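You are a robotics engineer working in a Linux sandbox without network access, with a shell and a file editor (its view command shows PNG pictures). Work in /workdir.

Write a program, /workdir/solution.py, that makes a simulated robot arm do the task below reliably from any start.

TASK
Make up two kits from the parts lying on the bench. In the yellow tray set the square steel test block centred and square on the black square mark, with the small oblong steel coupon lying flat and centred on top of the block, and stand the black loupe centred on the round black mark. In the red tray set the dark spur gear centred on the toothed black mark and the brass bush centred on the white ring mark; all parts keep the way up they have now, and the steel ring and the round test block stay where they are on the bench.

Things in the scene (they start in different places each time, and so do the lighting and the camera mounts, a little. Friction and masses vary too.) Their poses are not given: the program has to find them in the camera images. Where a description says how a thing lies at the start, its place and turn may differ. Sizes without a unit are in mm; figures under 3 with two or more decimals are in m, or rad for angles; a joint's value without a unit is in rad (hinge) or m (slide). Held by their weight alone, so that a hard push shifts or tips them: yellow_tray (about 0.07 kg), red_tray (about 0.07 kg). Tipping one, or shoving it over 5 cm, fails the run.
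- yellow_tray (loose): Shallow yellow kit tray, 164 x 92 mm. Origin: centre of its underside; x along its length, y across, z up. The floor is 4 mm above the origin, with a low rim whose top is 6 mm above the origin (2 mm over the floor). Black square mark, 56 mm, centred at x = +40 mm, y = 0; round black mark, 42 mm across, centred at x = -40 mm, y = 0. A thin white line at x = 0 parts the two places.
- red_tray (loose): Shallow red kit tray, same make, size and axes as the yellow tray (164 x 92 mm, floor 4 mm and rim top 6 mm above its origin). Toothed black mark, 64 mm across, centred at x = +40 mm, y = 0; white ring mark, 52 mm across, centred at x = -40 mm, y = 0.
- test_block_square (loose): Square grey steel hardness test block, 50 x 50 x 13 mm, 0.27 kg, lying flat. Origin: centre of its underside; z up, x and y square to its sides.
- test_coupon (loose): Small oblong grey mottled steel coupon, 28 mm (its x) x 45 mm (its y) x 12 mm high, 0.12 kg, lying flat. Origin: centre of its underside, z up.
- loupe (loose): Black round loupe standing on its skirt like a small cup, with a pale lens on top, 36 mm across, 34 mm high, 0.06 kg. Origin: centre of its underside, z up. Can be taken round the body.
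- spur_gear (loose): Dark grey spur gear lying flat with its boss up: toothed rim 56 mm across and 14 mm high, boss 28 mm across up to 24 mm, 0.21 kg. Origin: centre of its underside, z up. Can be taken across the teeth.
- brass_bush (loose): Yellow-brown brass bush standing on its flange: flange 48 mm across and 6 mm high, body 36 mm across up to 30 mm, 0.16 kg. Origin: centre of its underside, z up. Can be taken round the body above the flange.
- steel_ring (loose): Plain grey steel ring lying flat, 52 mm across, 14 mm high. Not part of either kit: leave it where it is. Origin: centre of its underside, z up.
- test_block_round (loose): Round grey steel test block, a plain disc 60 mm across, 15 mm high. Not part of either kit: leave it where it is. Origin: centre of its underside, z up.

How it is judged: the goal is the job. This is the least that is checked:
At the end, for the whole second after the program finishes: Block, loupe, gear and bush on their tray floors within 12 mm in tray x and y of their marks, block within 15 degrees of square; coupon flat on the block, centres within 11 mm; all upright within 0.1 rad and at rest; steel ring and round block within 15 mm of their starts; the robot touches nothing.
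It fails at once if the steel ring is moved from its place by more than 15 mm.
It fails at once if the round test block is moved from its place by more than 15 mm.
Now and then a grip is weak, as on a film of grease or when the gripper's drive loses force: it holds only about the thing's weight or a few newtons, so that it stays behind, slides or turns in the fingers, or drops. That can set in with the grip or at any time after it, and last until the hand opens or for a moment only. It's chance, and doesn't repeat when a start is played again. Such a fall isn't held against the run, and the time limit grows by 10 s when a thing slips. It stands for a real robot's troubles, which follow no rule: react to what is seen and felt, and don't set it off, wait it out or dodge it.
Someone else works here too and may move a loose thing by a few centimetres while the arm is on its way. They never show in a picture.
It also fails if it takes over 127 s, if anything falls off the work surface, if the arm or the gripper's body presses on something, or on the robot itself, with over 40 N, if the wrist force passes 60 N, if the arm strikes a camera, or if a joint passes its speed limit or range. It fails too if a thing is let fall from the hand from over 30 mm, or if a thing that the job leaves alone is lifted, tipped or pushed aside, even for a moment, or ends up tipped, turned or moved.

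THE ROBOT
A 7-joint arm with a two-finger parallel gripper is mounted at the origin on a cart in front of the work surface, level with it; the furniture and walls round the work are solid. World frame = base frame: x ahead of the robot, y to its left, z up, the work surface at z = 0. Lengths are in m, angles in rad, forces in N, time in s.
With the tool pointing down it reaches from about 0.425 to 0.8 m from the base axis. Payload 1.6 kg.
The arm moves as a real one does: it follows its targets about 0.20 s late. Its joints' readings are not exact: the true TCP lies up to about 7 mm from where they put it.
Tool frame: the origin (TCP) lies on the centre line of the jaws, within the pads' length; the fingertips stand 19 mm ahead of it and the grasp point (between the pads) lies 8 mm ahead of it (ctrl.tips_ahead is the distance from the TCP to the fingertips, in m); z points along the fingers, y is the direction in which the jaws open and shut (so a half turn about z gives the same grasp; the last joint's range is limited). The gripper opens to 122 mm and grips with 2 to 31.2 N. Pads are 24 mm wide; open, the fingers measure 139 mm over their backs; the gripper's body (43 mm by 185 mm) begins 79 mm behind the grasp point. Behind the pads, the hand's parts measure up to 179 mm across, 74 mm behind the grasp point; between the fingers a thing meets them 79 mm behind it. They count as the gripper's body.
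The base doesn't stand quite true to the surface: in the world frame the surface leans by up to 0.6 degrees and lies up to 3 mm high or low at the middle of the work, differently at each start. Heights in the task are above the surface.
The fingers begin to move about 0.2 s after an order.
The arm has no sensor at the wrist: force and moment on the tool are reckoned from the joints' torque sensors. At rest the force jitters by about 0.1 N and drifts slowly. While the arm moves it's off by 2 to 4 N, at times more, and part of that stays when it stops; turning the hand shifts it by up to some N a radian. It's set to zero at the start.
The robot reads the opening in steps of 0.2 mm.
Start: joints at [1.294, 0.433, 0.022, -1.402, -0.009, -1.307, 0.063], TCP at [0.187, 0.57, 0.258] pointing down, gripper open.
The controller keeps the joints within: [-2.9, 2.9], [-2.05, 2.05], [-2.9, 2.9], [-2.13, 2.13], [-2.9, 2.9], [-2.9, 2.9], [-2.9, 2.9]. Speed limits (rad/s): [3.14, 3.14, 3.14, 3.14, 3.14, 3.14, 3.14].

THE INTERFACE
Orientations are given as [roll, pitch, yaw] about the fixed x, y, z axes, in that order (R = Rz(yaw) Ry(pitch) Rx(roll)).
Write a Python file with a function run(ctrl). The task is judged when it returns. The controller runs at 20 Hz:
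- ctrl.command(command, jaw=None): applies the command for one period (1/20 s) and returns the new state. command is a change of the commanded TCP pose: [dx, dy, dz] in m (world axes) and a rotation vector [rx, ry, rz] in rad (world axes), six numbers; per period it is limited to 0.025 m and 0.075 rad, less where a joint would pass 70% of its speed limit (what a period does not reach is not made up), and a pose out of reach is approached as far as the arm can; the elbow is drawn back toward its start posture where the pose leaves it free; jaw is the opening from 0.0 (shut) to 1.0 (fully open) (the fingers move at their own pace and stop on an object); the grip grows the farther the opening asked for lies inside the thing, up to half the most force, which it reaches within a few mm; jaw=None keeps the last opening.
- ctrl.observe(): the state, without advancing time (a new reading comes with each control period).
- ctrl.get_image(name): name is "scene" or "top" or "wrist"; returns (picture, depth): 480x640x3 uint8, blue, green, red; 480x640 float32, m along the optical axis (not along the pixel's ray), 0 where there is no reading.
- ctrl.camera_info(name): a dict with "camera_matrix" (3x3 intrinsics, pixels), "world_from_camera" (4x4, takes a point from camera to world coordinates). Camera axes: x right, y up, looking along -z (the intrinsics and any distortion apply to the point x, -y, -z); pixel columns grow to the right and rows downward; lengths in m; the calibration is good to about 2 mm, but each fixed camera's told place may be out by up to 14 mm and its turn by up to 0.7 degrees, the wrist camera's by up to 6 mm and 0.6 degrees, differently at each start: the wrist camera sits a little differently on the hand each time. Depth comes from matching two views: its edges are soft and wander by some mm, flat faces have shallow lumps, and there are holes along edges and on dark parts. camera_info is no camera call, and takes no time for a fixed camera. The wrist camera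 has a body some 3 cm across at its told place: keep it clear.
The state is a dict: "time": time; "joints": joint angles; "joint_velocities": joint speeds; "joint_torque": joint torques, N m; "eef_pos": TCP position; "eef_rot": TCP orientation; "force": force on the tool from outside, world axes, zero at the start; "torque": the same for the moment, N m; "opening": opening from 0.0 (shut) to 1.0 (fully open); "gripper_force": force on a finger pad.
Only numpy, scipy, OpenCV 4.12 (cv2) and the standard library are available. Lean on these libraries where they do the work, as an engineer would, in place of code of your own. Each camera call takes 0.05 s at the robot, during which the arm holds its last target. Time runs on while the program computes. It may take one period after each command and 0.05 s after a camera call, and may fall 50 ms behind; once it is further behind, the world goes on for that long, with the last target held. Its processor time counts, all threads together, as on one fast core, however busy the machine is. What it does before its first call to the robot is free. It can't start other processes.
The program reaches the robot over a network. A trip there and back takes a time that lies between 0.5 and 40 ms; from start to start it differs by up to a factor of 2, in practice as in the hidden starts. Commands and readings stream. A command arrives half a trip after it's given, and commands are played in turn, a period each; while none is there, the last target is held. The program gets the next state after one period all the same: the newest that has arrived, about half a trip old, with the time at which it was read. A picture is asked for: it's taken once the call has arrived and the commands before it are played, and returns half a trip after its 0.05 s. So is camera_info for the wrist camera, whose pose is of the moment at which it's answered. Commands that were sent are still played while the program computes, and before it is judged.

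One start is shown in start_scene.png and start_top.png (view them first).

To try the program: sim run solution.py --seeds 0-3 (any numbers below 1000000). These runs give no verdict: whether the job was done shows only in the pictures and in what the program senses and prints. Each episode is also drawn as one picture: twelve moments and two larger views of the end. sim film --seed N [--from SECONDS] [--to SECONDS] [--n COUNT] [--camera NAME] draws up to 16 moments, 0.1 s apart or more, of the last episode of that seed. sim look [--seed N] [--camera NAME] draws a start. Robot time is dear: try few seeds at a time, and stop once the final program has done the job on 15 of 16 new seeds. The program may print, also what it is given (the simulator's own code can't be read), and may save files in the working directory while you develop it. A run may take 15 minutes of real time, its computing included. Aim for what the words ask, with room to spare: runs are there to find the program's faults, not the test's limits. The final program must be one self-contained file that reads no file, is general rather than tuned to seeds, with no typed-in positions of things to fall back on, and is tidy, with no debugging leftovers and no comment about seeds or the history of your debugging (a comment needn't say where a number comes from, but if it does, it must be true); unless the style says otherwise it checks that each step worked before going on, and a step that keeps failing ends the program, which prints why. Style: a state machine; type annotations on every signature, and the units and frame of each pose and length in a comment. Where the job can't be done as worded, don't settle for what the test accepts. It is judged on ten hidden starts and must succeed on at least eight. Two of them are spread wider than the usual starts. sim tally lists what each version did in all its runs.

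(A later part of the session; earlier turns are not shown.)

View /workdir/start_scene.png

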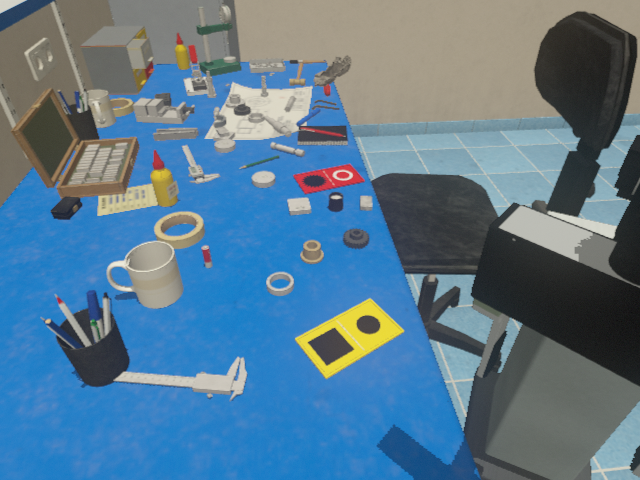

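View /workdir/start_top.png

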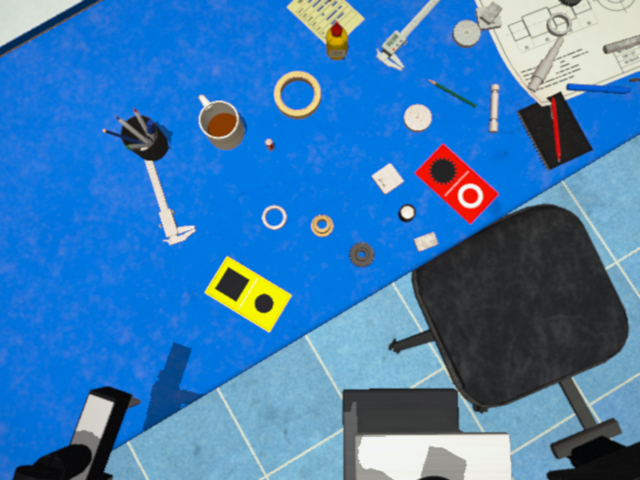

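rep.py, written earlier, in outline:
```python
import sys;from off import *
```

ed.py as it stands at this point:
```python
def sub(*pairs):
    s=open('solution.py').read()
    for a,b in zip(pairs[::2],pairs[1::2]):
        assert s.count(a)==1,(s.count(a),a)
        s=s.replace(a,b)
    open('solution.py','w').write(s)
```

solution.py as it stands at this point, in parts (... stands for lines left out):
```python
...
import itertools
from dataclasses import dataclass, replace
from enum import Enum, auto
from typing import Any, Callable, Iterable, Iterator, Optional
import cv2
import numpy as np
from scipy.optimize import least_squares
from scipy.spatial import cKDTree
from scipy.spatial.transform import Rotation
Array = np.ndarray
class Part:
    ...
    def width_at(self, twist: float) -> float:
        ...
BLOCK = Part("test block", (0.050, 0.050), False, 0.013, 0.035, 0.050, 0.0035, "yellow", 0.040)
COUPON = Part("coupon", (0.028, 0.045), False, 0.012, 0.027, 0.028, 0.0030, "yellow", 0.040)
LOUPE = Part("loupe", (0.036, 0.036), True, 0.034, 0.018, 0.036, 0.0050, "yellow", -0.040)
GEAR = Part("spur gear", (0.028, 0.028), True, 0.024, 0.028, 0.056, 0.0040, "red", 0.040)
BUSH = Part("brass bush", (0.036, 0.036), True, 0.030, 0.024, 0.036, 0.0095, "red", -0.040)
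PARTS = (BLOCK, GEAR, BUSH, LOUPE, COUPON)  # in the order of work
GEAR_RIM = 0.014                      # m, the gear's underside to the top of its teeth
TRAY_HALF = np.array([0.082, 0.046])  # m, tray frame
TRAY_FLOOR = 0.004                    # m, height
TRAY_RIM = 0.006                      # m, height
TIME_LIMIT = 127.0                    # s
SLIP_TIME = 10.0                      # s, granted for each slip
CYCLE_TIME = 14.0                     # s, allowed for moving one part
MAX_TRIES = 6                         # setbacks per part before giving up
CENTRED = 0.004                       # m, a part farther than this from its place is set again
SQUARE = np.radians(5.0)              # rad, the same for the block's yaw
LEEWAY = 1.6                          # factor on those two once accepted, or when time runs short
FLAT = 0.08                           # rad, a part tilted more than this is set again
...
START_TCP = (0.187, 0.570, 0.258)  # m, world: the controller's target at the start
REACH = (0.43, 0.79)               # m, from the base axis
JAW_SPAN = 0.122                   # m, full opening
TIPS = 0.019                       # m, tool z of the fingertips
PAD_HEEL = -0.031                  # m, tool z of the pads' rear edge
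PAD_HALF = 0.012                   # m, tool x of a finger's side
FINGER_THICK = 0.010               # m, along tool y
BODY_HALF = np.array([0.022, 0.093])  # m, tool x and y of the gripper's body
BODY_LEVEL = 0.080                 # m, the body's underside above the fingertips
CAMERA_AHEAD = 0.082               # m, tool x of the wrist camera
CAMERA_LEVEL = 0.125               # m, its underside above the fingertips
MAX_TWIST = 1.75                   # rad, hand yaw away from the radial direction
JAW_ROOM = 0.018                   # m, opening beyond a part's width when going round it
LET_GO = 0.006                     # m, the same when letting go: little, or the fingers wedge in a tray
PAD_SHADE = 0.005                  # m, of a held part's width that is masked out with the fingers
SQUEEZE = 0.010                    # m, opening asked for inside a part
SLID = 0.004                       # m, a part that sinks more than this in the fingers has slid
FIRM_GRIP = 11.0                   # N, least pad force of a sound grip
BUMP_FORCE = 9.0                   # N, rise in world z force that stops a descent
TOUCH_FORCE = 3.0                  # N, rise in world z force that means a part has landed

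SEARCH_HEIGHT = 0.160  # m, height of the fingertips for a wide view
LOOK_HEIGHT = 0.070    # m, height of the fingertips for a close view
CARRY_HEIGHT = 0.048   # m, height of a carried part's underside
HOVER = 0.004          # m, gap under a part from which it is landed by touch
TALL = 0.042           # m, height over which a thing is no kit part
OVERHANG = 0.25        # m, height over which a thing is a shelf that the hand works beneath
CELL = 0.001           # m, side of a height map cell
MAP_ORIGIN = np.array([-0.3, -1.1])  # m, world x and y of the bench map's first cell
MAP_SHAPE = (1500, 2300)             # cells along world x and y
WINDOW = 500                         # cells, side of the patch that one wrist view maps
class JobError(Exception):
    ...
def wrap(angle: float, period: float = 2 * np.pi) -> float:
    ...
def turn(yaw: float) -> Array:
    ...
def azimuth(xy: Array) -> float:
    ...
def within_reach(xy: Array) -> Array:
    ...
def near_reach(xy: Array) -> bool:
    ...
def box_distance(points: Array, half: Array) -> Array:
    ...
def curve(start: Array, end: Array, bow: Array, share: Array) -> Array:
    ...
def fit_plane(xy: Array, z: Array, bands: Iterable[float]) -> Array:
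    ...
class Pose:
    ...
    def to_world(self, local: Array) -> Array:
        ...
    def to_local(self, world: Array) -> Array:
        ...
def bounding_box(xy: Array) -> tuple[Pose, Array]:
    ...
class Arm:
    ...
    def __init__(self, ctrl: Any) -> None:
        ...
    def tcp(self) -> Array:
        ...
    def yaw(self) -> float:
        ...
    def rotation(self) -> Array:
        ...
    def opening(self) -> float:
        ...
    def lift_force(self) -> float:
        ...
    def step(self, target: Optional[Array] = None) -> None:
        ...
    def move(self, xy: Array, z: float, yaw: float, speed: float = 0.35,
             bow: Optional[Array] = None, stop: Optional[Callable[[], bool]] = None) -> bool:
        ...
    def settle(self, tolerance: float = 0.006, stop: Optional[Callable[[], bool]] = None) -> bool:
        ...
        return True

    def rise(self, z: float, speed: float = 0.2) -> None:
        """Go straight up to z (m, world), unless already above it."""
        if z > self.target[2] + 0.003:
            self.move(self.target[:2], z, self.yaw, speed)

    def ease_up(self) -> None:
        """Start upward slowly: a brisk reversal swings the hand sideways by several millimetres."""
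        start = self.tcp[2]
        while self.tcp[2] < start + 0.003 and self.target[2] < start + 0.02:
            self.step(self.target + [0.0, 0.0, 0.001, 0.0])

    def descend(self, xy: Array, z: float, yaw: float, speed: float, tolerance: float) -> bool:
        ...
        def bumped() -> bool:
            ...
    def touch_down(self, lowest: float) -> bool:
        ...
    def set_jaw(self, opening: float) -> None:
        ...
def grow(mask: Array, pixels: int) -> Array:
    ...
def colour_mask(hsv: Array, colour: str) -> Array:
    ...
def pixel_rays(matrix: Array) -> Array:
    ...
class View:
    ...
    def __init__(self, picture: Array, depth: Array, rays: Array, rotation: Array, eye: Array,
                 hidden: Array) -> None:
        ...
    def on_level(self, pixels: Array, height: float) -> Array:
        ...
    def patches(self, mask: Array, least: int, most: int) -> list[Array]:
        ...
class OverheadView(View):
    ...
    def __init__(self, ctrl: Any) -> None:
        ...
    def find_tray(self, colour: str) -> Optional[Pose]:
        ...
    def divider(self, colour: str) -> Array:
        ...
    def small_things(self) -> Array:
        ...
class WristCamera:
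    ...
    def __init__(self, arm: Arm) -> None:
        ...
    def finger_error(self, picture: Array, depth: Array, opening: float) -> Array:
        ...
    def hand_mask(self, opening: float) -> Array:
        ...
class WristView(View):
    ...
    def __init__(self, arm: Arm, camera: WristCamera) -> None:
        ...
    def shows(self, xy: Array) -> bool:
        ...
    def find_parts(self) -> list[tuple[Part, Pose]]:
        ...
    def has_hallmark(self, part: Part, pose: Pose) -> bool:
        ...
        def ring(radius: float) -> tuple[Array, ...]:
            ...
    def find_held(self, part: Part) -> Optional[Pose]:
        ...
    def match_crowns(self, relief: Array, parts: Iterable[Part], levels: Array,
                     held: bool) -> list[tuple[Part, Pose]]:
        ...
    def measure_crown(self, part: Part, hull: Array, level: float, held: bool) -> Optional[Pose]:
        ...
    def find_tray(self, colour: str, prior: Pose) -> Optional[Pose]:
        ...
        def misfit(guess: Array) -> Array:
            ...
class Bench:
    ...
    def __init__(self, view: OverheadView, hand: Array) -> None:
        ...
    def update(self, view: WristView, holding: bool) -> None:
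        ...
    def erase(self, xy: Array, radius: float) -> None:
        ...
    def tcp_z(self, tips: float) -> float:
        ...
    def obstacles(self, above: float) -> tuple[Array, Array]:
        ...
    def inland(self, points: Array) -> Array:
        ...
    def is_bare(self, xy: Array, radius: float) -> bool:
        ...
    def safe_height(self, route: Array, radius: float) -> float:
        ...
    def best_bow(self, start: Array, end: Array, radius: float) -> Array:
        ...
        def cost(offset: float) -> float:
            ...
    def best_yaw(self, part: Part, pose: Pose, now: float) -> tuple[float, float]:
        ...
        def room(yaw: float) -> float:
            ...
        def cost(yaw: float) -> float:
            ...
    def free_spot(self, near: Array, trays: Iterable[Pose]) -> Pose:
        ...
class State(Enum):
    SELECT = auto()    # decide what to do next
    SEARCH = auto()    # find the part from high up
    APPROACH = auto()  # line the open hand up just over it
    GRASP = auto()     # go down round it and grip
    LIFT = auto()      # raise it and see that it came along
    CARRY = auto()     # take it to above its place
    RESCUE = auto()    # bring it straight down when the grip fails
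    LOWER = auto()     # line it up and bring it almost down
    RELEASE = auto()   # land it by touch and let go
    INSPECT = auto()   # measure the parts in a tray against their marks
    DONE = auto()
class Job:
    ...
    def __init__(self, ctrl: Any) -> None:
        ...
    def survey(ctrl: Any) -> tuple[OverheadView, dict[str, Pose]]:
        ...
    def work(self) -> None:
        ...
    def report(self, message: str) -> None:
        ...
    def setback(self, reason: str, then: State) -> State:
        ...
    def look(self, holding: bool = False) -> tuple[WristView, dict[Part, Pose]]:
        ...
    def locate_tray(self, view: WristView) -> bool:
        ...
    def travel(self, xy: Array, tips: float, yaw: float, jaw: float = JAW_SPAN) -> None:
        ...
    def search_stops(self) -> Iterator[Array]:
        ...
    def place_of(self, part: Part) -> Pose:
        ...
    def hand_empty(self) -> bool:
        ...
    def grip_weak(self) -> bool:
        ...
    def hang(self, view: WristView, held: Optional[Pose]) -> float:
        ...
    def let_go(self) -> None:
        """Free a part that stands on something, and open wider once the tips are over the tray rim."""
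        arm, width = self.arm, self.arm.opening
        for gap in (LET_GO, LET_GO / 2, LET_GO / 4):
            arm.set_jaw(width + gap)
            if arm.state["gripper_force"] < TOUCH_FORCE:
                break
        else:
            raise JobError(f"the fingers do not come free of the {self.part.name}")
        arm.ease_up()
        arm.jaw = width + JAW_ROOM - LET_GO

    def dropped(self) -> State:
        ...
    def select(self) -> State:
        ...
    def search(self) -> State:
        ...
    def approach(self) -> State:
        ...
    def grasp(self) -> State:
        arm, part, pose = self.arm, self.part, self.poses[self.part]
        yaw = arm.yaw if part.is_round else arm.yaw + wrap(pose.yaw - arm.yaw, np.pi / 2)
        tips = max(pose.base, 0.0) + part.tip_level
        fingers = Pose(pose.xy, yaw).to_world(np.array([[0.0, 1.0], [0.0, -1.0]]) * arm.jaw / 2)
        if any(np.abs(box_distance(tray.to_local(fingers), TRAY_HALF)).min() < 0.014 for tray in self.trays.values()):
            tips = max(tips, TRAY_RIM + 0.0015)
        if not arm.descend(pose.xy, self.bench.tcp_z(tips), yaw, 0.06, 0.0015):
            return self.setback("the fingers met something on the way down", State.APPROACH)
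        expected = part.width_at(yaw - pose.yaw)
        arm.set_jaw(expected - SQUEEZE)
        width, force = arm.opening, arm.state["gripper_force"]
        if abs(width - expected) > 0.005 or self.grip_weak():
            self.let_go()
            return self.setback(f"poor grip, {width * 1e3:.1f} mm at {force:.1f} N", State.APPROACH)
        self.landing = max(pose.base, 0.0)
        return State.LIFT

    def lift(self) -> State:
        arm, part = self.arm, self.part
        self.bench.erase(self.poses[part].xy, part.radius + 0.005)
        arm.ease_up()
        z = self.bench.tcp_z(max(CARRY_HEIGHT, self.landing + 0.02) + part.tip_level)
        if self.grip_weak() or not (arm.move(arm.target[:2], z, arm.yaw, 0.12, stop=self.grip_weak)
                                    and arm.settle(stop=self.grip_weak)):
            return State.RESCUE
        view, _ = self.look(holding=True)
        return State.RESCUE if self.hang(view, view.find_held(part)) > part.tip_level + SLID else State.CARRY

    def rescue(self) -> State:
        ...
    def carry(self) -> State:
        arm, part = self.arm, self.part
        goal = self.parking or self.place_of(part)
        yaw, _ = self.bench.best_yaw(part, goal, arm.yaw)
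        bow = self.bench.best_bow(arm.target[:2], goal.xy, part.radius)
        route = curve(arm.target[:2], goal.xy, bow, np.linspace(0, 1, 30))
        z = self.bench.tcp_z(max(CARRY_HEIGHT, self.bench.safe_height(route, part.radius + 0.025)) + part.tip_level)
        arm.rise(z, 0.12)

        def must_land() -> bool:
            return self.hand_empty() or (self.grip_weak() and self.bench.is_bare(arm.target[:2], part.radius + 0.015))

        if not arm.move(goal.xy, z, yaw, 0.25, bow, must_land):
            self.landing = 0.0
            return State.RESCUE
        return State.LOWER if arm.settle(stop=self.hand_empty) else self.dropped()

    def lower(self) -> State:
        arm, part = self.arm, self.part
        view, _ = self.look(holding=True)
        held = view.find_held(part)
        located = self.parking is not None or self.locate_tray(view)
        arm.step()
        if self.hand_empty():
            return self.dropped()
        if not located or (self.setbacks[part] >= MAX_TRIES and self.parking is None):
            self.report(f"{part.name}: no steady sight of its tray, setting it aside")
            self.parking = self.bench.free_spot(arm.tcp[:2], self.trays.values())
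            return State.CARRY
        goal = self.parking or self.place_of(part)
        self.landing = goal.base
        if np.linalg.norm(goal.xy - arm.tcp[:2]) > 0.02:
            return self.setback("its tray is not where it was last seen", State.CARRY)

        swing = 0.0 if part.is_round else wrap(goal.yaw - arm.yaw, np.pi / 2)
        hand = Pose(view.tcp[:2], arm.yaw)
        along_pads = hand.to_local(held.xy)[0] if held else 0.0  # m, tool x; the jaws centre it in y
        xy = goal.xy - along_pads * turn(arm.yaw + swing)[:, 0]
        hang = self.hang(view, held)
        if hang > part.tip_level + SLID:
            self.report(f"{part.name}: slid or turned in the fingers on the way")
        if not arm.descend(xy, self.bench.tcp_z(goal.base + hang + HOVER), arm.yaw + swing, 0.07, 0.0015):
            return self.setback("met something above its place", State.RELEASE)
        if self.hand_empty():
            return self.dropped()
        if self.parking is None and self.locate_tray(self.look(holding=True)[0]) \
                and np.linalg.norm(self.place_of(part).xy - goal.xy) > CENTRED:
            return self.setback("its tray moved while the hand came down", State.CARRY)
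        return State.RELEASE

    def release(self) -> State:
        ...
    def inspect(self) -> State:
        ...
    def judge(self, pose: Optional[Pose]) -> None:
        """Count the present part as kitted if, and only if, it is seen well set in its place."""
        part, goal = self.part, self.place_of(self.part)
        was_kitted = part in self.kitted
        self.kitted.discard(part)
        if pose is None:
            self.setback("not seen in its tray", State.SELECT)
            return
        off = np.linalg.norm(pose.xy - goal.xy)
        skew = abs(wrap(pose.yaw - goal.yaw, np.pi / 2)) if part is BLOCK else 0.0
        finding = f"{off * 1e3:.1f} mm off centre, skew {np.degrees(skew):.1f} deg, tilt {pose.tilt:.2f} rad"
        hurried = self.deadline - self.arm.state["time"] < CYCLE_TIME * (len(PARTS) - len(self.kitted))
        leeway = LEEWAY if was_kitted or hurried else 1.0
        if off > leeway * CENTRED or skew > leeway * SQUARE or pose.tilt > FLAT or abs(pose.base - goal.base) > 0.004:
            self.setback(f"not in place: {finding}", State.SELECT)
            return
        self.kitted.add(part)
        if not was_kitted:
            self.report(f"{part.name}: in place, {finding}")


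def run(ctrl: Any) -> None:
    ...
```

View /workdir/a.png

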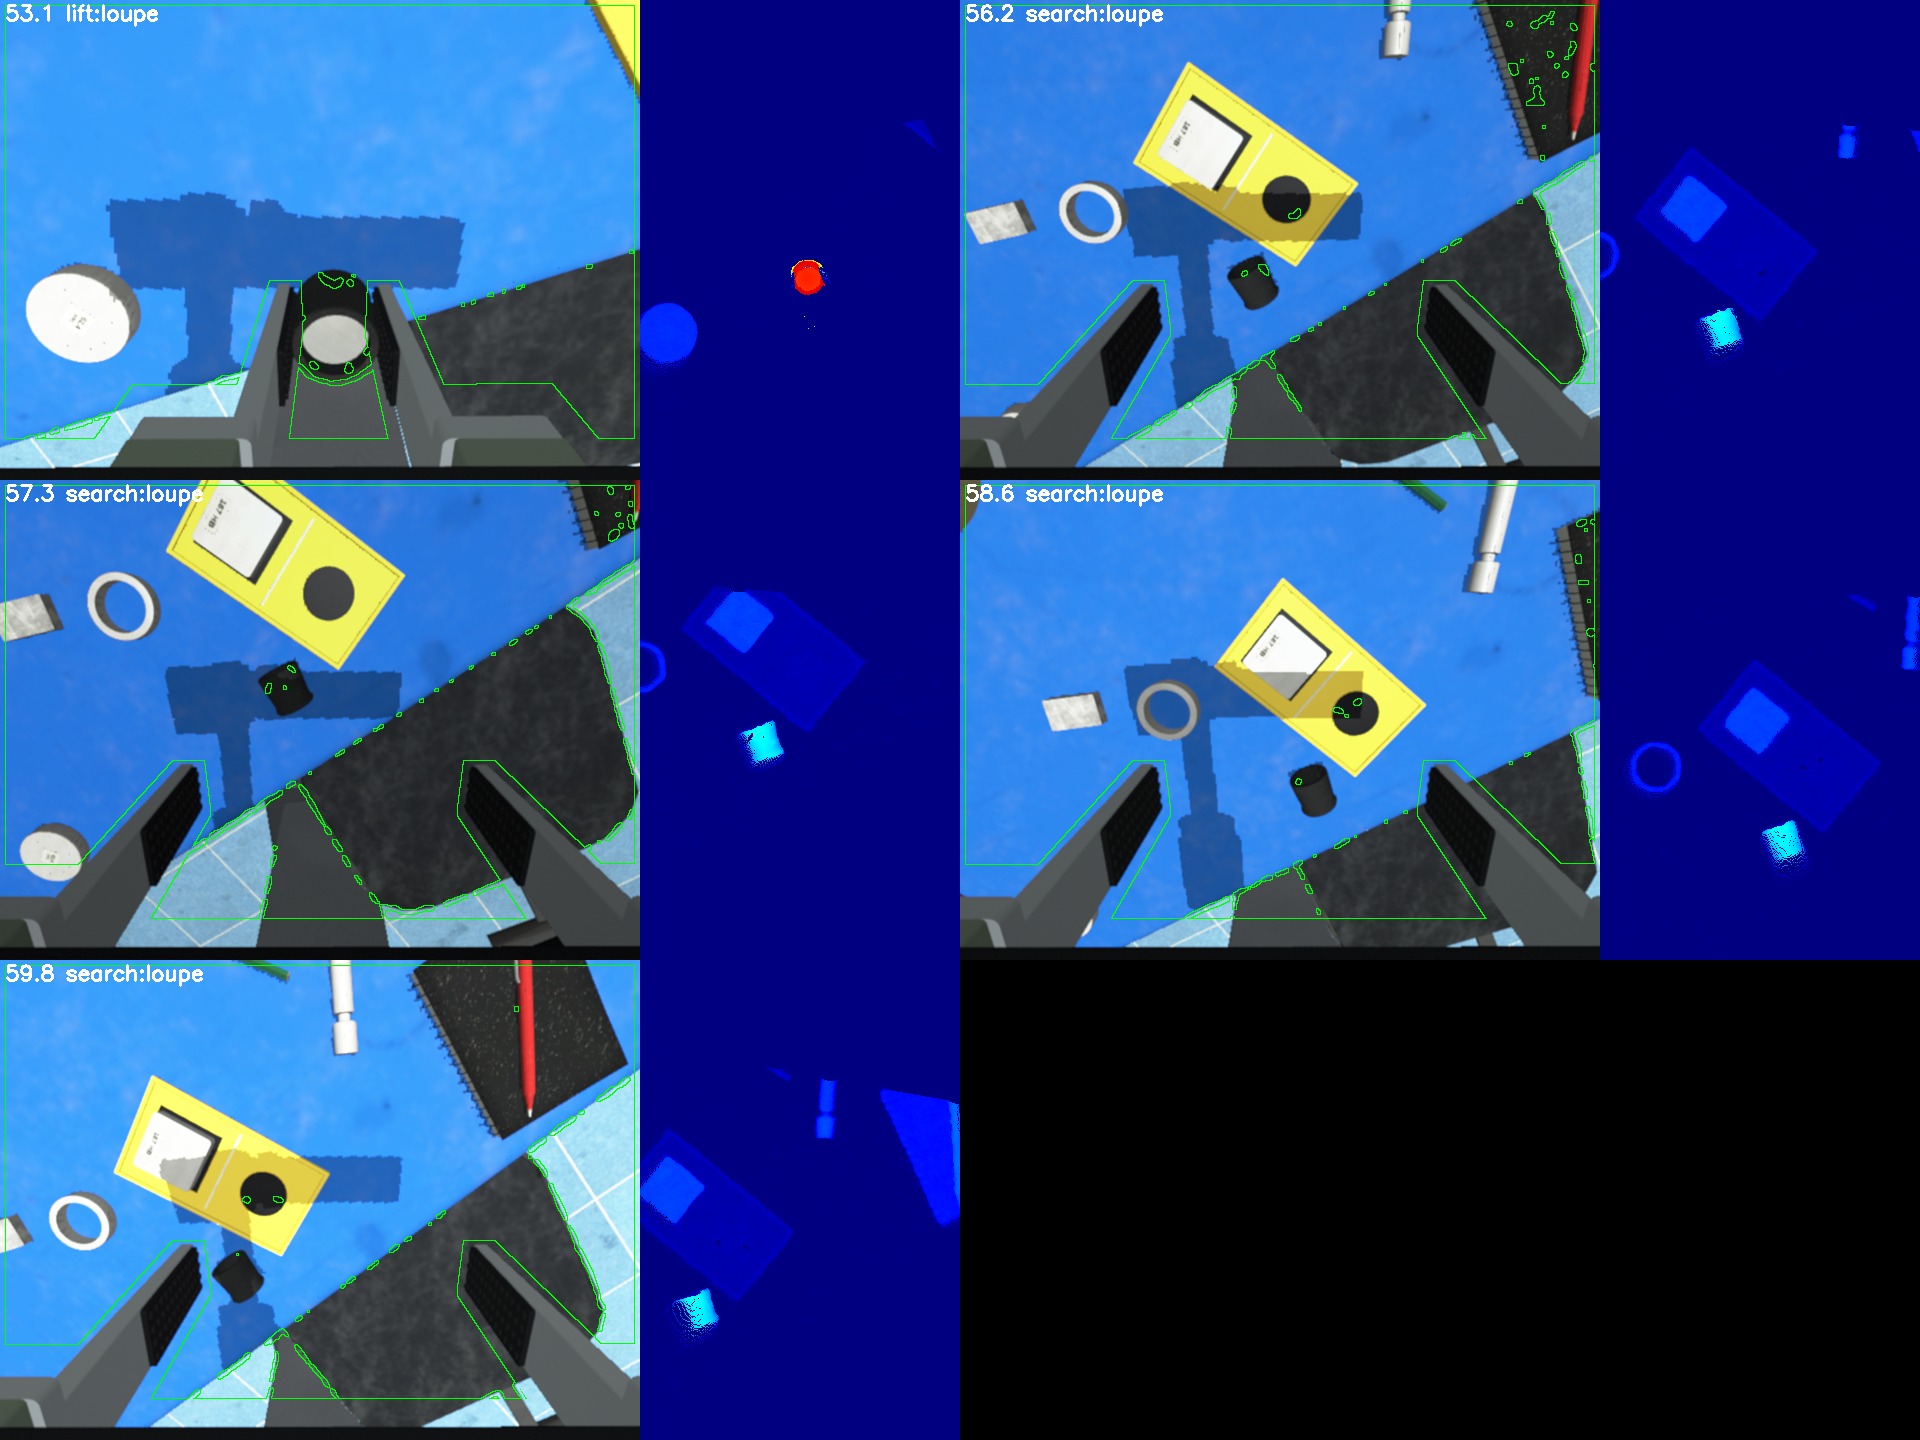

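```bash
cd /workdir; python3 rep.py 34814 79 83; python3 - <<'E'
from rep import *
import glob
for g in sorted(glob.glob('data/r*.pkl')):
    j,w=load(g[6:11]);o=[]
    for tag,_,im,s in w:
        if tag[:4] in('lift','lowe') and 'loupe' in tag:
            j.arm.ctrl.sh=(im,None,s);v,_=j.look(True);j.part=S.LOUPE;h=v.find_held(S.LOUPE);o.append(round(float(j.hang(v,h))*1e3,1))
        if tag[:4]=='insp':
            j.arm.ctrl.sh=(im,None,s);v,fo=j.look()
            if S.LOUPE in fo:o.append('t%.3f'%fo[S.LOUPE].tilt)
    print(g,o)
E
```

View /workdir/a.png

```text
[  88.    -6.4 -133.4]
79.2 approach:loupe [494.7 300.6  62.2] tips 45.6 max 34 tray [430.1 491.8] y46.6 b0.0 t0.000
      ['oupe [494.3 302.2] y45.0 b-0.5 t0.013'] ['oupe']
82.6 lift:loupe [494.  302.3  68.5] tips 51.4 max 78 tray [430.1 491.5] y46.5 b0.0 t0.000
     held [492.9 302.3] y36.9 b43.0 t0.033
82.9 rescue:loupe [494.1 302.3  68.9] tips 52.0 max 79 tray [430.2 491.5] y46.5 b0.0 t0.000
      [] []
data/r34814.pkl ['t0.031', 5.4, 6.4, 9.0, 5.3, 5.5, 5.3, 5.5, 't0.005', 't0.010']
data/r34820.pkl [4.5]
data/r34918.pkl [4.7, 4.6, 5.5, 't0.010', 't0.019']
data/r35699.pkl [5.3, 5.9, 5.2, 't0.016', 't0.002']
data/r36226.pkl ['t0.029', 't0.034', 4.7, 4.6, 5.1, 't0.016', 't0.019']
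data/r37013.pkl [5.0, 5.7, 5.4, 't0.003', 't0.005', 't0.027']
data/r37921.pkl [4.5, 5.7, 6.1, 't0.031', 't0.013', 't0.009', 't0.016']
data/r38757.pkl ['t0.042', 4.8, 5.0, 5.5, 't0.020', 't0.009']
data/r38817.pkl ['t0.031', 4.5, 4.8, 5.0, 't0.005', 't0.005']
```

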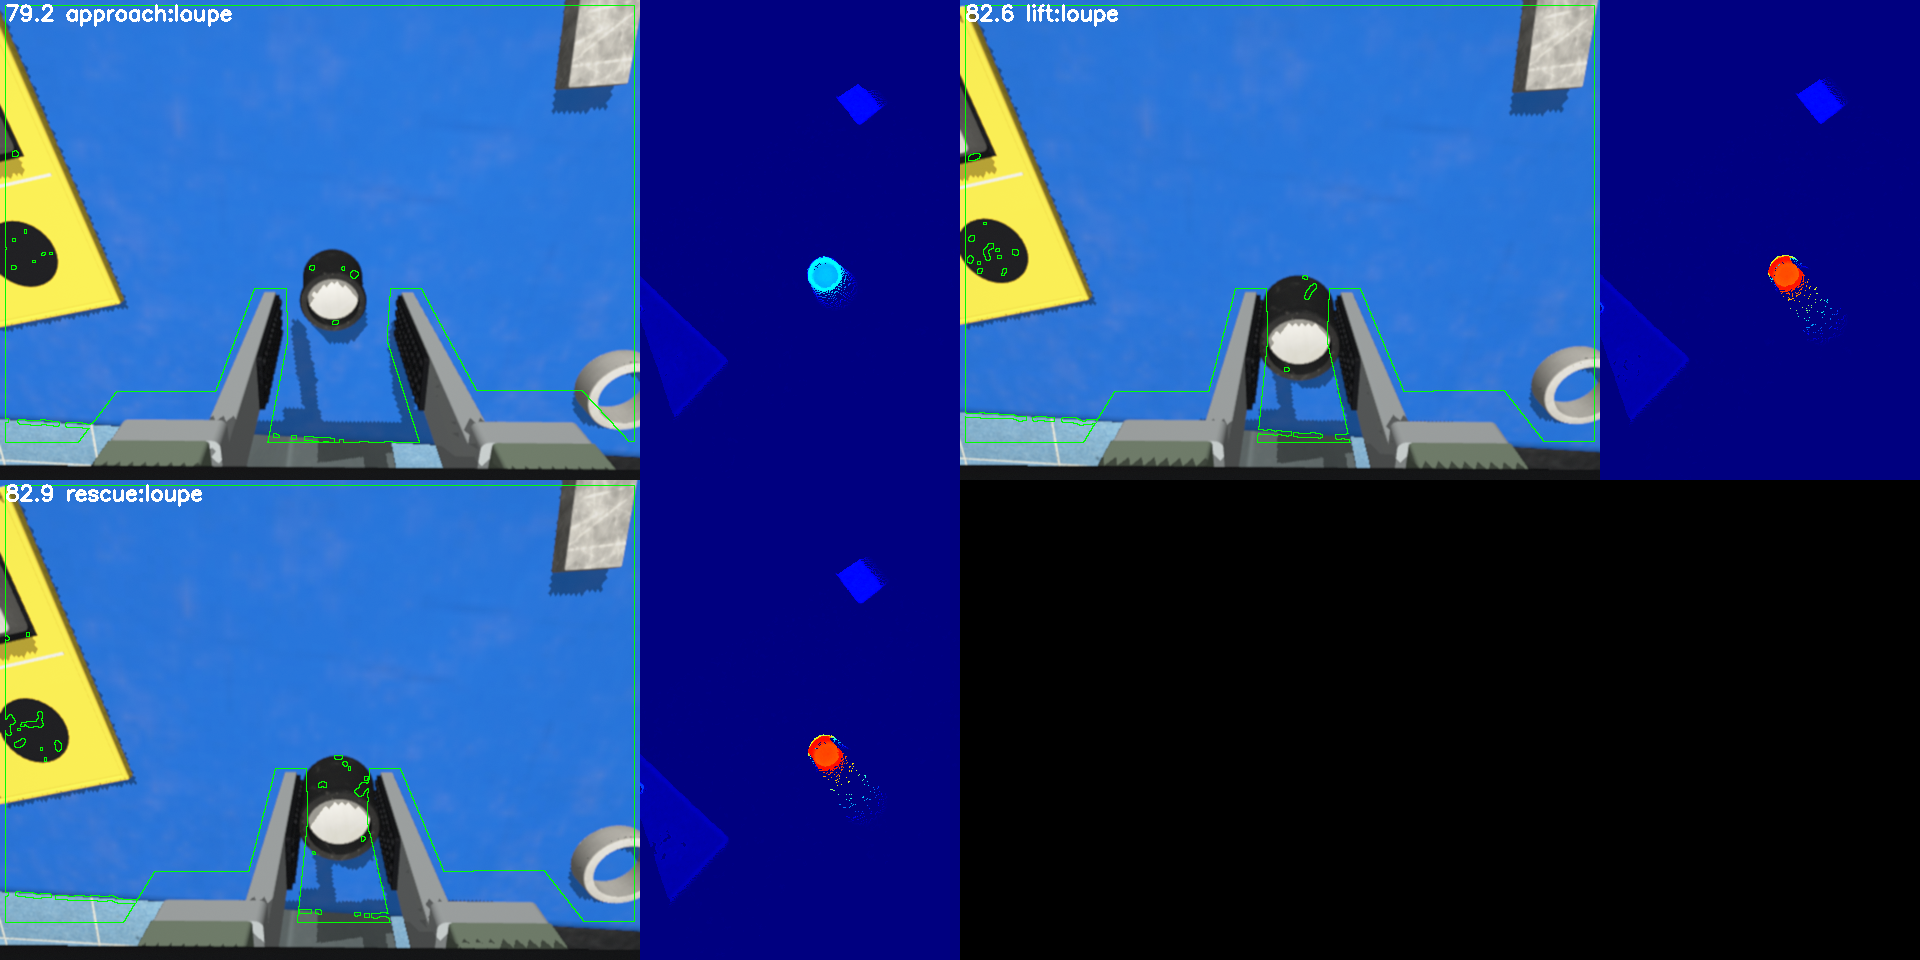

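```bash
cd /workdir; python3 - <<'E'
from ed import sub
sub('SLID = 0.004                       # m, a part that sinks more than this in the fingers has slid','SLID = 0.25                        # share of its height that a held part may sink in the fingers',
'''        return State.RESCUE if self.hang(view, view.find_held(part)) > part.tip_level + SLID else State.CARRY''',
'''        slid = self.hang(view, view.find_held(part)) > part.tip_level + SLID * part.tall
        return State.RESCUE if slid else State.CARRY''',
'if hang > part.tip_level + SLID:','if hang > part.tip_level + SLID * part.tall:',
'def ease_up(self) -> None:','def ease_up(self, stop: Optional[Callable[[], bool]] = None) -> None:',
'self.target[2] < start + 0.02:','self.target[2] < start + 0.02 and not (stop and stop()):',
'''        arm.ease_up()
        z =''','''        arm.ease_up(self.grip_weak)
        z =''',
'''        if not arm.move(goal.xy, z, yaw, 0.25, bow, must_land):''','''        speed = 0.15 if part.tall > part.radius else 0.25  # m/s; a tall part that falls at speed topples
        if not arm.move(goal.xy, z, yaw, speed, bow, must_land):''',
'''        def must_land() -> bool:
            return self.hand_empty() or (self.grip_weak() and self.bench.is_bare(arm.target[:2], part.radius + 0.015))
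''','''        def must_land() -> bool:
            return self.hand_empty() or (
                self.grip_weak() and self.bench.is_bare(arm.target[:2], part.radius + 0.015))
''',
'''        if any(np.abs(box_distance(tray.to_local(fingers), TRAY_HALF)).min() < 0.014 for tray in self.trays.values()):
''','''        from_rims = [box_distance(tray.to_local(fingers), TRAY_HALF) for tray in self.trays.values()]  # m
        if np.abs(from_rims).min() < 0.014:
''',
'''        finding = f"{off * 1e3:.1f} mm off centre, skew {np.degrees(skew):.1f} deg, tilt {pose.tilt:.2f} rad"
''','''        finding = f"{off * 1e3:.1f} mm off centre, tilt {pose.tilt:.2f} rad"
        if part is BLOCK:
            finding += f", {np.degrees(skew):.1f} deg off square"
''')
E
sed -n 25,110p solution.py; sed -n '/^class State/,$p' solution.py
```

```text


# ---------------------------------------------------------------- the task

@dataclass(frozen=True)
class Part:
    """A kit part. Its crown is its topmost face, by which it is recognised."""
    name: str
    crown: tuple[float, float]  # m, short and long side of the crown
    is_round: bool
    tall: float                 # m, underside to crown
    radius: float               # m, of the circle round the whole part
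    width: float                # m, between the pads when held the narrow way
    tip_level: float            # m, fingertips above the underside when held
    tray: str
    mark_x: float               # m, tray frame

    def width_at(self, twist: float) -> float:
        """m, between the pads when tool x is turned by twist (rad) from the long side."""
        return self.crown[1] if not self.is_round and abs(np.sin(twist)) > 0.7 else self.width


BLOCK = Part("test block", (0.050, 0.050), False, 0.013, 0.035, 0.050, 0.0035, "yellow", 0.040)
COUPON = Part("coupon", (0.028, 0.045), False, 0.012, 0.027, 0.028, 0.0030, "yellow", 0.040)
LOUPE = Part("loupe", (0.036, 0.036), True, 0.034, 0.018, 0.036, 0.0050, "yellow", -0.040)
GEAR = Part("spur gear", (0.028, 0.028), True, 0.024, 0.028, 0.056, 0.0040, "red", 0.040)
BUSH = Part("brass bush", (0.036, 0.036), True, 0.030, 0.024, 0.036, 0.0095, "red", -0.040)
PARTS = (BLOCK, GEAR, BUSH, LOUPE, COUPON)  # in the order of work

GEAR_RIM = 0.014                      # m, the gear's underside to the top of its teeth
TRAY_HALF = np.array([0.082, 0.046])  # m, tray frame
TRAY_FLOOR = 0.004                    # m, height
TRAY_RIM = 0.006                      # m, height
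TIME_LIMIT = 127.0                    # s
SLIP_TIME = 10.0                      # s, granted for each slip
CYCLE_TIME = 14.0                     # s, allowed for moving one part
MAX_TRIES = 6                         # setbacks per part before giving up
CENTRED = 0.004                       # m, a part farther than this from its place is set again
SQUARE = np.radians(5.0)              # rad, the same for the block's yaw
LEEWAY = 1.6                          # factor on those two once accepted, or when time runs short
FLAT = 0.08                           # rad, a part tilted more than this is set again

# ---------------------------------------------------------------- the robot

START_TCP = (0.187, 0.570, 0.258)  # m, world: the controller's target at the start
REACH = (0.43, 0.79)               # m, from the base axis
JAW_SPAN = 0.122                   # m, full opening
TIPS = 0.019                       # m, tool z of the fingertips
PAD_HEEL = -0.031                  # m, tool z of the pads' rear edge
PAD_HALF = 0.012                   # m, tool x of a finger's side
FINGER_THICK = 0.010               # m, along tool y
BODY_HALF = np.array([0.022, 0.093])  # m, tool x and y of the gripper's body
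BODY_LEVEL = 0.080                 # m, the body's underside above the fingertips
CAMERA_AHEAD = 0.082               # m, tool x of the wrist camera
CAMERA_LEVEL = 0.125               # m, its underside above the fingertips
MAX_TWIST = 1.75                   # rad, hand yaw away from the radial direction
JAW_ROOM = 0.018                   # m, opening beyond a part's width when going round it
LET_GO = 0.006                     # m, the same when letting go: little, or the fingers wedge in a tray
PAD_SHADE = 0.005                  # m, of a held part's width that is masked out with the fingers
SQUEEZE = 0.010                    # m, opening asked for inside a part
SLID = 0.25                        # share of its height that a held part may sink in the fingers
FIRM_GRIP = 11.0                   # N, least pad force of a sound grip
BUMP_FORCE = 9.0                   # N, rise in world z force that stops a descent
TOUCH_FORCE = 3.0                  # N, rise in world z force that means a part has landed

SEARCH_HEIGHT = 0.160  # m, height of the fingertips for a wide view
LOOK_HEIGHT = 0.070    # m, height of the fingertips for a close view
CARRY_HEIGHT = 0.048   # m, height of a carried part's underside
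HOVER = 0.004          # m, gap under a part from which it is landed by touch
TALL = 0.042           # m, height over which a thing is no kit part
OVERHANG = 0.25        # m, height over which a thing is a shelf that the hand works beneath
CELL = 0.001           # m, side of a height map cell
MAP_ORIGIN = np.array([-0.3, -1.1])  # m, world x and y of the bench map's first cell
MAP_SHAPE = (1500, 2300)             # cells along world x and y
WINDOW = 500                         # cells, side of the patch that one wrist view maps


class JobError(Exception):
    """The job cannot go on."""


# ---------------------------------------------------------------- geometry

def wrap(angle: float, period: float = 2 * np.pi) -> float:
    return (angle + period / 2) % period - period / 2

class State(Enum):
    SELECT = auto()    # decide what to do next
    SEARCH = auto()    # find the part from high up
    APPROACH = auto()  # line the open hand up just over it
    GRASP = auto()     # go down round it and grip
    LIFT = auto()      # raise it and see that it came along
    CARRY = auto()     # take it to above its place
    RESCUE = auto()    # bring it straight down when the grip fails
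    LOWER = auto()     # line it up and bring it almost down
    RELEASE = auto()   # land it by touch and let go
    INSPECT = auto()   # measure the parts in a tray against their marks
    DONE = auto()


class Job:
    """Each state is the method of the same name, which returns the next state."""

    def __init__(self, ctrl: Any) -> None:
        self.arm = Arm(ctrl)
        overhead, self.trays = self.survey(ctrl)
        self.bench = Bench(overhead, self.arm.tcp[:2])
        things = overhead.small_things()
        self.spots = things[self.bench.inland(things) > 0]  # m, world: where parts may lie
        self.unseen = list(self.spots)            # those not yet shown by the wrist camera
        self.camera = WristCamera(self.arm)
        self.poses: dict[Part, Pose] = {}         # where each part was last seen
        self.delivered: set[Part] = set()         # set down at their places
        self.kitted: set[Part] = set()            # of those, the ones seen to be well set
        self.unchecked: set[str] = set()          # trays not inspected since the last set-down
        self.setbacks = dict.fromkeys(PARTS, 0)
        self.deadline = TIME_LIMIT                # s
        self.part = PARTS[0]                      # the part being worked on
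        self.parking: Optional[Pose] = None       # where it goes if it must first make way
        self.stack = Pose(np.array([BLOCK.mark_x, 0.0]), 0.0)  # the block's pose in the tray frame
        self.landing = 0.0                        # m, height of the surface under the held part

    @staticmethod
    def survey(ctrl: Any) -> tuple[OverheadView, dict[str, Pose]]:
        for _ in range(MAX_TRIES):
            view = OverheadView(ctrl)
            trays = {colour: view.find_tray(colour) for colour in ("yellow", "red")}
            if all(trays.values()):
                return view, trays
        raise JobError("the overhead camera does not show both trays")

    def work(self) -> None:
        state = State.SELECT
        while state is not State.DONE:
            state = getattr(self, state.name.lower())()

    # ---- helpers

    def report(self, message: str) -> None:
        print(f"{self.arm.state['time']:6.1f} s  {message}")

    def setback(self, reason: str, then: State) -> State:
        """Count a failed step against the present part, and give up if they keep coming."""
        self.report(f"{self.part.name}: {reason}")
        self.setbacks[self.part] += 1
        if self.setbacks[self.part] > MAX_TRIES and then is not State.RELEASE:
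            raise JobError(f"the {self.part.name} keeps failing: {reason}")
        return then

    def look(self, holding: bool = False) -> tuple[WristView, dict[Part, Pose]]:
        """Take a wrist picture, and note the obstacles and the standing parts in it."""
        view = WristView(self.arm, self.camera)
        self.bench.update(view, holding)
        found: dict[Part, Pose] = {}
        for part, pose in ([] if holding else view.find_parts()):
            if near_reach(pose.xy):
                found.setdefault(part, pose)
        self.poses.update(found)
        self.unseen = [xy for xy in self.unseen if holding or not (
            view.shows(xy) or any(np.linalg.norm(xy - pose.xy) < 0.04 for pose in found.values()))]
        return view, found

    def locate_tray(self, view: WristView) -> bool:
        """Update the pose of the present part's tray, if the view shows enough of it."""
        tray = view.find_tray(self.part.tray, self.trays[self.part.tray])
        if tray is not None:
            self.trays[self.part.tray] = tray
        return tray is not None

    def travel(self, xy: Array, tips: float, yaw: float, jaw: float = JAW_SPAN) -> None:
        """Bring the empty hand over xy (m, world), open to jaw (m), its tips at least that high (m)."""
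        route = np.linspace(self.arm.target[:2], xy, 30)
        clear = max(LOOK_HEIGHT, self.bench.safe_height(route, max(jaw, self.arm.jaw) / 2 + 0.03))
        self.arm.rise(self.bench.tcp_z(clear))
        self.arm.jaw = jaw
        middle = route.mean(axis=0)
        self.arm.move(xy, self.bench.tcp_z(max(tips, clear)), yaw, bow=within_reach(middle) - middle)
        self.arm.settle()

    def search_stops(self) -> Iterator[Array]:
        """Places (m, world) to look for the present part, the likeliest first."""
        if self.part in self.poses:
            last = self.poses[self.part].xy
            yield last
            yield from (last + 0.07 * turn(azimuth(last) + angle)[:, 0] for angle in (np.pi, 1.2, -1.2))
        middle = np.median(self.spots, axis=0)
        while self.unseen:
            self.unseen.sort(key=lambda xy: np.linalg.norm(xy - middle) + np.linalg.norm(xy))
            yield self.unseen.pop(0)
        yield from sorted([*self.spots, *(tray.xy for tray in self.trays.values())], key=azimuth)

    def place_of(self, part: Part) -> Pose:
        """Where a part belongs, by the latest sight of its tray."""
        tray = self.trays[part.tray]
        if part is COUPON:
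            return Pose(tray.to_world(self.stack.xy), tray.yaw + self.stack.yaw, TRAY_FLOOR + BLOCK.tall)
        return Pose(tray.to_world([part.mark_x, 0.0]), tray.yaw, TRAY_FLOOR)

    def hand_empty(self) -> bool:
        """Whether the fingers have closed all the way that was asked, with nothing to stop them."""
        return self.arm.opening < self.arm.jaw + 0.001

    def grip_weak(self) -> bool:
        return self.arm.state["gripper_force"] < FIRM_GRIP

    def hang(self, view: WristView, held: Optional[Pose]) -> float:
        """How far (m) the held part reaches below the fingertips; a safe guess if it is not made out."""
        return view.tips - held.base + self.part.radius * np.sin(held.tilt) if held else 0.022

    def let_go(self) -> None:
        """Free a part that stands on something, and open wider once the tips are over the tray rim."""
        arm, width = self.arm, self.arm.opening
        for gap in (LET_GO, LET_GO / 2, LET_GO / 4):
            arm.set_jaw(width + gap)
            if arm.state["gripper_force"] < TOUCH_FORCE:
                break
        else:
            raise JobError(f"the fingers do not come free of the {self.part.name}")
        arm.ease_up()
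        arm.jaw = width + JAW_ROOM - LET_GO

    def dropped(self) -> State:
        self.deadline += SLIP_TIME
        self.poses[self.part] = replace(self.poses[self.part], xy=self.arm.tcp[:2])
        self.arm.settle()
        return self.setback("slipped out of the fingers", State.SEARCH)

    # ---- states

    def select(self) -> State:
        waiting = [part for part in PARTS if part not in self.kitted]
        spare = self.deadline - self.arm.state["time"]
        if not waiting:
            if not self.unchecked or spare < 6.0:
                return State.DONE
            self.part = next(part for part in PARTS if part.tray in self.unchecked)
            return State.INSPECT
        if spare < CYCLE_TIME / 2:
            raise JobError(f"no time is left for the {waiting[0].name}")
        self.part, self.parking = waiting[0], None
        if self.part not in self.poses:
            return State.SEARCH
        coupon = self.poses.get(COUPON)
        if self.part is BLOCK and coupon and coupon.base > BLOCK.tall - 0.003 \
                and np.linalg.norm(coupon.xy - self.poses[BLOCK].xy) < BLOCK.radius:
            self.part, self.parking = COUPON, self.bench.free_spot(coupon.xy, self.trays.values())
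        self.delivered.discard(self.part)
        self.kitted.discard(self.part)
        return State.APPROACH

    def search(self) -> State:
        for stop in self.search_stops():
            yaw = azimuth(stop)
            self.travel(within_reach(stop - 0.015 * turn(yaw)[:, 0]), SEARCH_HEIGHT, yaw)
            if self.part in self.look()[1]:
                return State.APPROACH
        raise JobError(f"the {self.part.name} is not to be seen upright within reach")

    def approach(self) -> State:
        arm, part, pose = self.arm, self.part, self.poses[self.part]
        yaw, room = self.bench.best_yaw(part, pose, arm.yaw)
        for _ in range(3):
            tips = max(LOOK_HEIGHT, pose.base + part.tall + 0.03)
            self.travel(pose.xy, tips, yaw, part.width_at(yaw - pose.yaw) + JAW_ROOM)
            pose = self.look()[1].get(part)
            if pose is None:
                return self.setback("not where it was last seen", State.SEARCH)
            yaw, room = self.bench.best_yaw(part, pose, arm.yaw)
            if np.linalg.norm(pose.xy - arm.tcp[:2]) < 0.01 and abs(yaw - arm.yaw) < 0.2:
                break
        tight = np.clip(2 * (0.003 - room), 0.0, JAW_ROOM / 2)  # m, less opening among close neighbours
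        arm.jaw = part.width_at(yaw - pose.yaw) + JAW_ROOM - float(tight)
        if not arm.descend(pose.xy, self.bench.tcp_z(pose.base + part.tall + 0.012), yaw, 0.12, 0.003):
            return self.setback("bumped into something above it", State.APPROACH)
        close = self.look()[1].get(part)
        if close is None or np.linalg.norm(close.xy - pose.xy) > 0.005:
            return self.setback("moved while the hand came down", State.APPROACH)
        return State.GRASP

    def grasp(self) -> State:
        arm, part, pose = self.arm, self.part, self.poses[self.part]
        yaw = arm.yaw if part.is_round else arm.yaw + wrap(pose.yaw - arm.yaw, np.pi / 2)
        tips = max(pose.base, 0.0) + part.tip_level
        fingers = Pose(pose.xy, yaw).to_world(np.array([[0.0, 1.0], [0.0, -1.0]]) * arm.jaw / 2)
        from_rims = [box_distance(tray.to_local(fingers), TRAY_HALF) for tray in self.trays.values()]  # m
        if np.abs(from_rims).min() < 0.014:
            tips = max(tips, TRAY_RIM + 0.0015)
        if not arm.descend(pose.xy, self.bench.tcp_z(tips), yaw, 0.06, 0.0015):
            return self.setback("the fingers met something on the way down", State.APPROACH)
        expected = part.width_at(yaw - pose.yaw)
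        arm.set_jaw(expected - SQUEEZE)
        width, force = arm.opening, arm.state["gripper_force"]
        if abs(width - expected) > 0.005 or self.grip_weak():
            self.let_go()
            return self.setback(f"poor grip, {width * 1e3:.1f} mm at {force:.1f} N", State.APPROACH)
        self.landing = max(pose.base, 0.0)
        return State.LIFT

    def lift(self) -> State:
        arm, part = self.arm, self.part
        self.bench.erase(self.poses[part].xy, part.radius + 0.005)
        arm.ease_up(self.grip_weak)
        z = self.bench.tcp_z(max(CARRY_HEIGHT, self.landing + 0.02) + part.tip_level)
        if self.grip_weak() or not (arm.move(arm.target[:2], z, arm.yaw, 0.12, stop=self.grip_weak)
                                    and arm.settle(stop=self.grip_weak)):
            return State.RESCUE
        view, _ = self.look(holding=True)
        slid = self.hang(view, view.find_held(part)) > part.tip_level + SLID * part.tall
        return State.RESCUE if slid else State.CARRY

    def rescue(self) -> State:
        arm = self.arm
        arm.settle()
        if self.hand_empty():
            return self.dropped()
        view, _ = self.look(holding=True)
        z = self.bench.tcp_z(self.landing + self.hang(view, view.find_held(self.part)) + HOVER)
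        if z < arm.target[2]:
            arm.descend(arm.target[:2], z, arm.yaw, 0.07, 0.006)
        return self.setback("not held firmly, setting it down for a new grip", State.RELEASE)

    def carry(self) -> State:
        arm, part = self.arm, self.part
        goal = self.parking or self.place_of(part)
        yaw, _ = self.bench.best_yaw(part, goal, arm.yaw)
        bow = self.bench.best_bow(arm.target[:2], goal.xy, part.radius)
        route = curve(arm.target[:2], goal.xy, bow, np.linspace(0, 1, 30))
        z = self.bench.tcp_z(max(CARRY_HEIGHT, self.bench.safe_height(route, part.radius + 0.025)) + part.tip_level)
        arm.rise(z, 0.12)

        def must_land() -> bool:
            return self.hand_empty() or (
                self.grip_weak() and self.bench.is_bare(arm.target[:2], part.radius + 0.015))

        speed = 0.15 if part.tall > part.radius else 0.25  # m/s; a tall part that falls at speed topples
        if not arm.move(goal.xy, z, yaw, speed, bow, must_land):
            self.landing = 0.0
            return State.RESCUE
        return State.LOWER if arm.settle(stop=self.hand_empty) else self.dropped()

    def lower(self) -> State:
        arm, part = self.arm, self.part
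        view, _ = self.look(holding=True)
        held = view.find_held(part)
        located = self.parking is not None or self.locate_tray(view)
        arm.step()
        if self.hand_empty():
            return self.dropped()
        if not located or (self.setbacks[part] >= MAX_TRIES and self.parking is None):
            self.report(f"{part.name}: no steady sight of its tray, setting it aside")
            self.parking = self.bench.free_spot(arm.tcp[:2], self.trays.values())
            return State.CARRY
        goal = self.parking or self.place_of(part)
        self.landing = goal.base
        if np.linalg.norm(goal.xy - arm.tcp[:2]) > 0.02:
            return self.setback("its tray is not where it was last seen", State.CARRY)

        swing = 0.0 if part.is_round else wrap(goal.yaw - arm.yaw, np.pi / 2)
        hand = Pose(view.tcp[:2], arm.yaw)
        along_pads = hand.to_local(held.xy)[0] if held else 0.0  # m, tool x; the jaws centre it in y
        xy = goal.xy - along_pads * turn(arm.yaw + swing)[:, 0]
        hang = self.hang(view, held)
        if hang > part.tip_level + SLID * part.tall:
            self.report(f"{part.name}: slid or turned in the fingers on the way")
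        if not arm.descend(xy, self.bench.tcp_z(goal.base + hang + HOVER), arm.yaw + swing, 0.07, 0.0015):
            return self.setback("met something above its place", State.RELEASE)
        if self.hand_empty():
            return self.dropped()
        if self.parking is None and self.locate_tray(self.look(holding=True)[0]) \
                and np.linalg.norm(self.place_of(part).xy - goal.xy) > CENTRED:
            return self.setback("its tray moved while the hand came down", State.CARRY)
        return State.RELEASE

    def release(self) -> State:
        arm, part = self.arm, self.part
        if self.hand_empty():
            return self.dropped()
        if not arm.touch_down(self.bench.tcp_z(-0.004)):
            self.report(f"{part.name}: down at bench level with no touch felt")
        self.let_go()
        self.poses[part] = Pose(arm.tcp[:2], arm.yaw, self.landing)
        self.unchecked = set(self.trays)
        at_place = np.linalg.norm(self.place_of(part).xy - arm.tcp[:2]) < 0.02
        if at_place:
            self.delivered.add(part)
        return State.INSPECT if at_place or self.parking else State.SELECT

    def inspect(self) -> State:
        colour = self.part.tray
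        expected = [part for part in PARTS if part.tray == colour and part in self.delivered]
        for tips, twist in ((LOOK_HEIGHT + 0.02, 0.0), (SEARCH_HEIGHT, 0.5)):
            centre = self.trays[colour].xy
            yaw = self.arm.yaw + twist * np.sign(azimuth(centre) - self.arm.yaw)
            self.travel(within_reach(centre - 0.04 * turn(yaw)[:, 0]), tips, yaw)
            view, found = self.look()
            located = self.locate_tray(view)
            if located and all(part in found for part in expected):
                break
        if not located:
            return self.setback("its tray is not to be seen", State.INSPECT)
        self.unchecked.discard(colour)
        if colour == BLOCK.tray and BLOCK in found:
            tray, block = self.trays[colour], found[BLOCK]
            self.stack = Pose(tray.to_local(block.xy), wrap(block.yaw - tray.yaw, np.pi / 2))
        for self.part in expected:
            self.judge(found.get(self.part))
        return State.SELECT

    def judge(self, pose: Optional[Pose]) -> None:
        """Count the present part as kitted if, and only if, it is seen well set in its place."""
        part, goal = self.part, self.place_of(self.part)
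        was_kitted = part in self.kitted
        self.kitted.discard(part)
        if pose is None:
            self.setback("not seen in its tray", State.SELECT)
            return
        off = np.linalg.norm(pose.xy - goal.xy)
        skew = abs(wrap(pose.yaw - goal.yaw, np.pi / 2)) if part is BLOCK else 0.0
        finding = f"{off * 1e3:.1f} mm off centre, tilt {pose.tilt:.2f} rad"
        if part is BLOCK:
            finding += f", {np.degrees(skew):.1f} deg off square"
        hurried = self.deadline - self.arm.state["time"] < CYCLE_TIME * (len(PARTS) - len(self.kitted))
        leeway = LEEWAY if was_kitted or hurried else 1.0
        if off > leeway * CENTRED or skew > leeway * SQUARE or pose.tilt > FLAT or abs(pose.base - goal.base) > 0.004:
            self.setback(f"not in place: {finding}", State.SELECT)
            return
        self.kitted.add(part)
        if not was_kitted:
            self.report(f"{part.name}: in place, {finding}")


def run(ctrl: Any) -> None:
    cv2.setNumThreads(1)
    try:
        job = Job(ctrl)
        job.work()
        job.report("both kits are made up")
    except JobError as error:
        print(f"Stopped: {error}")
```

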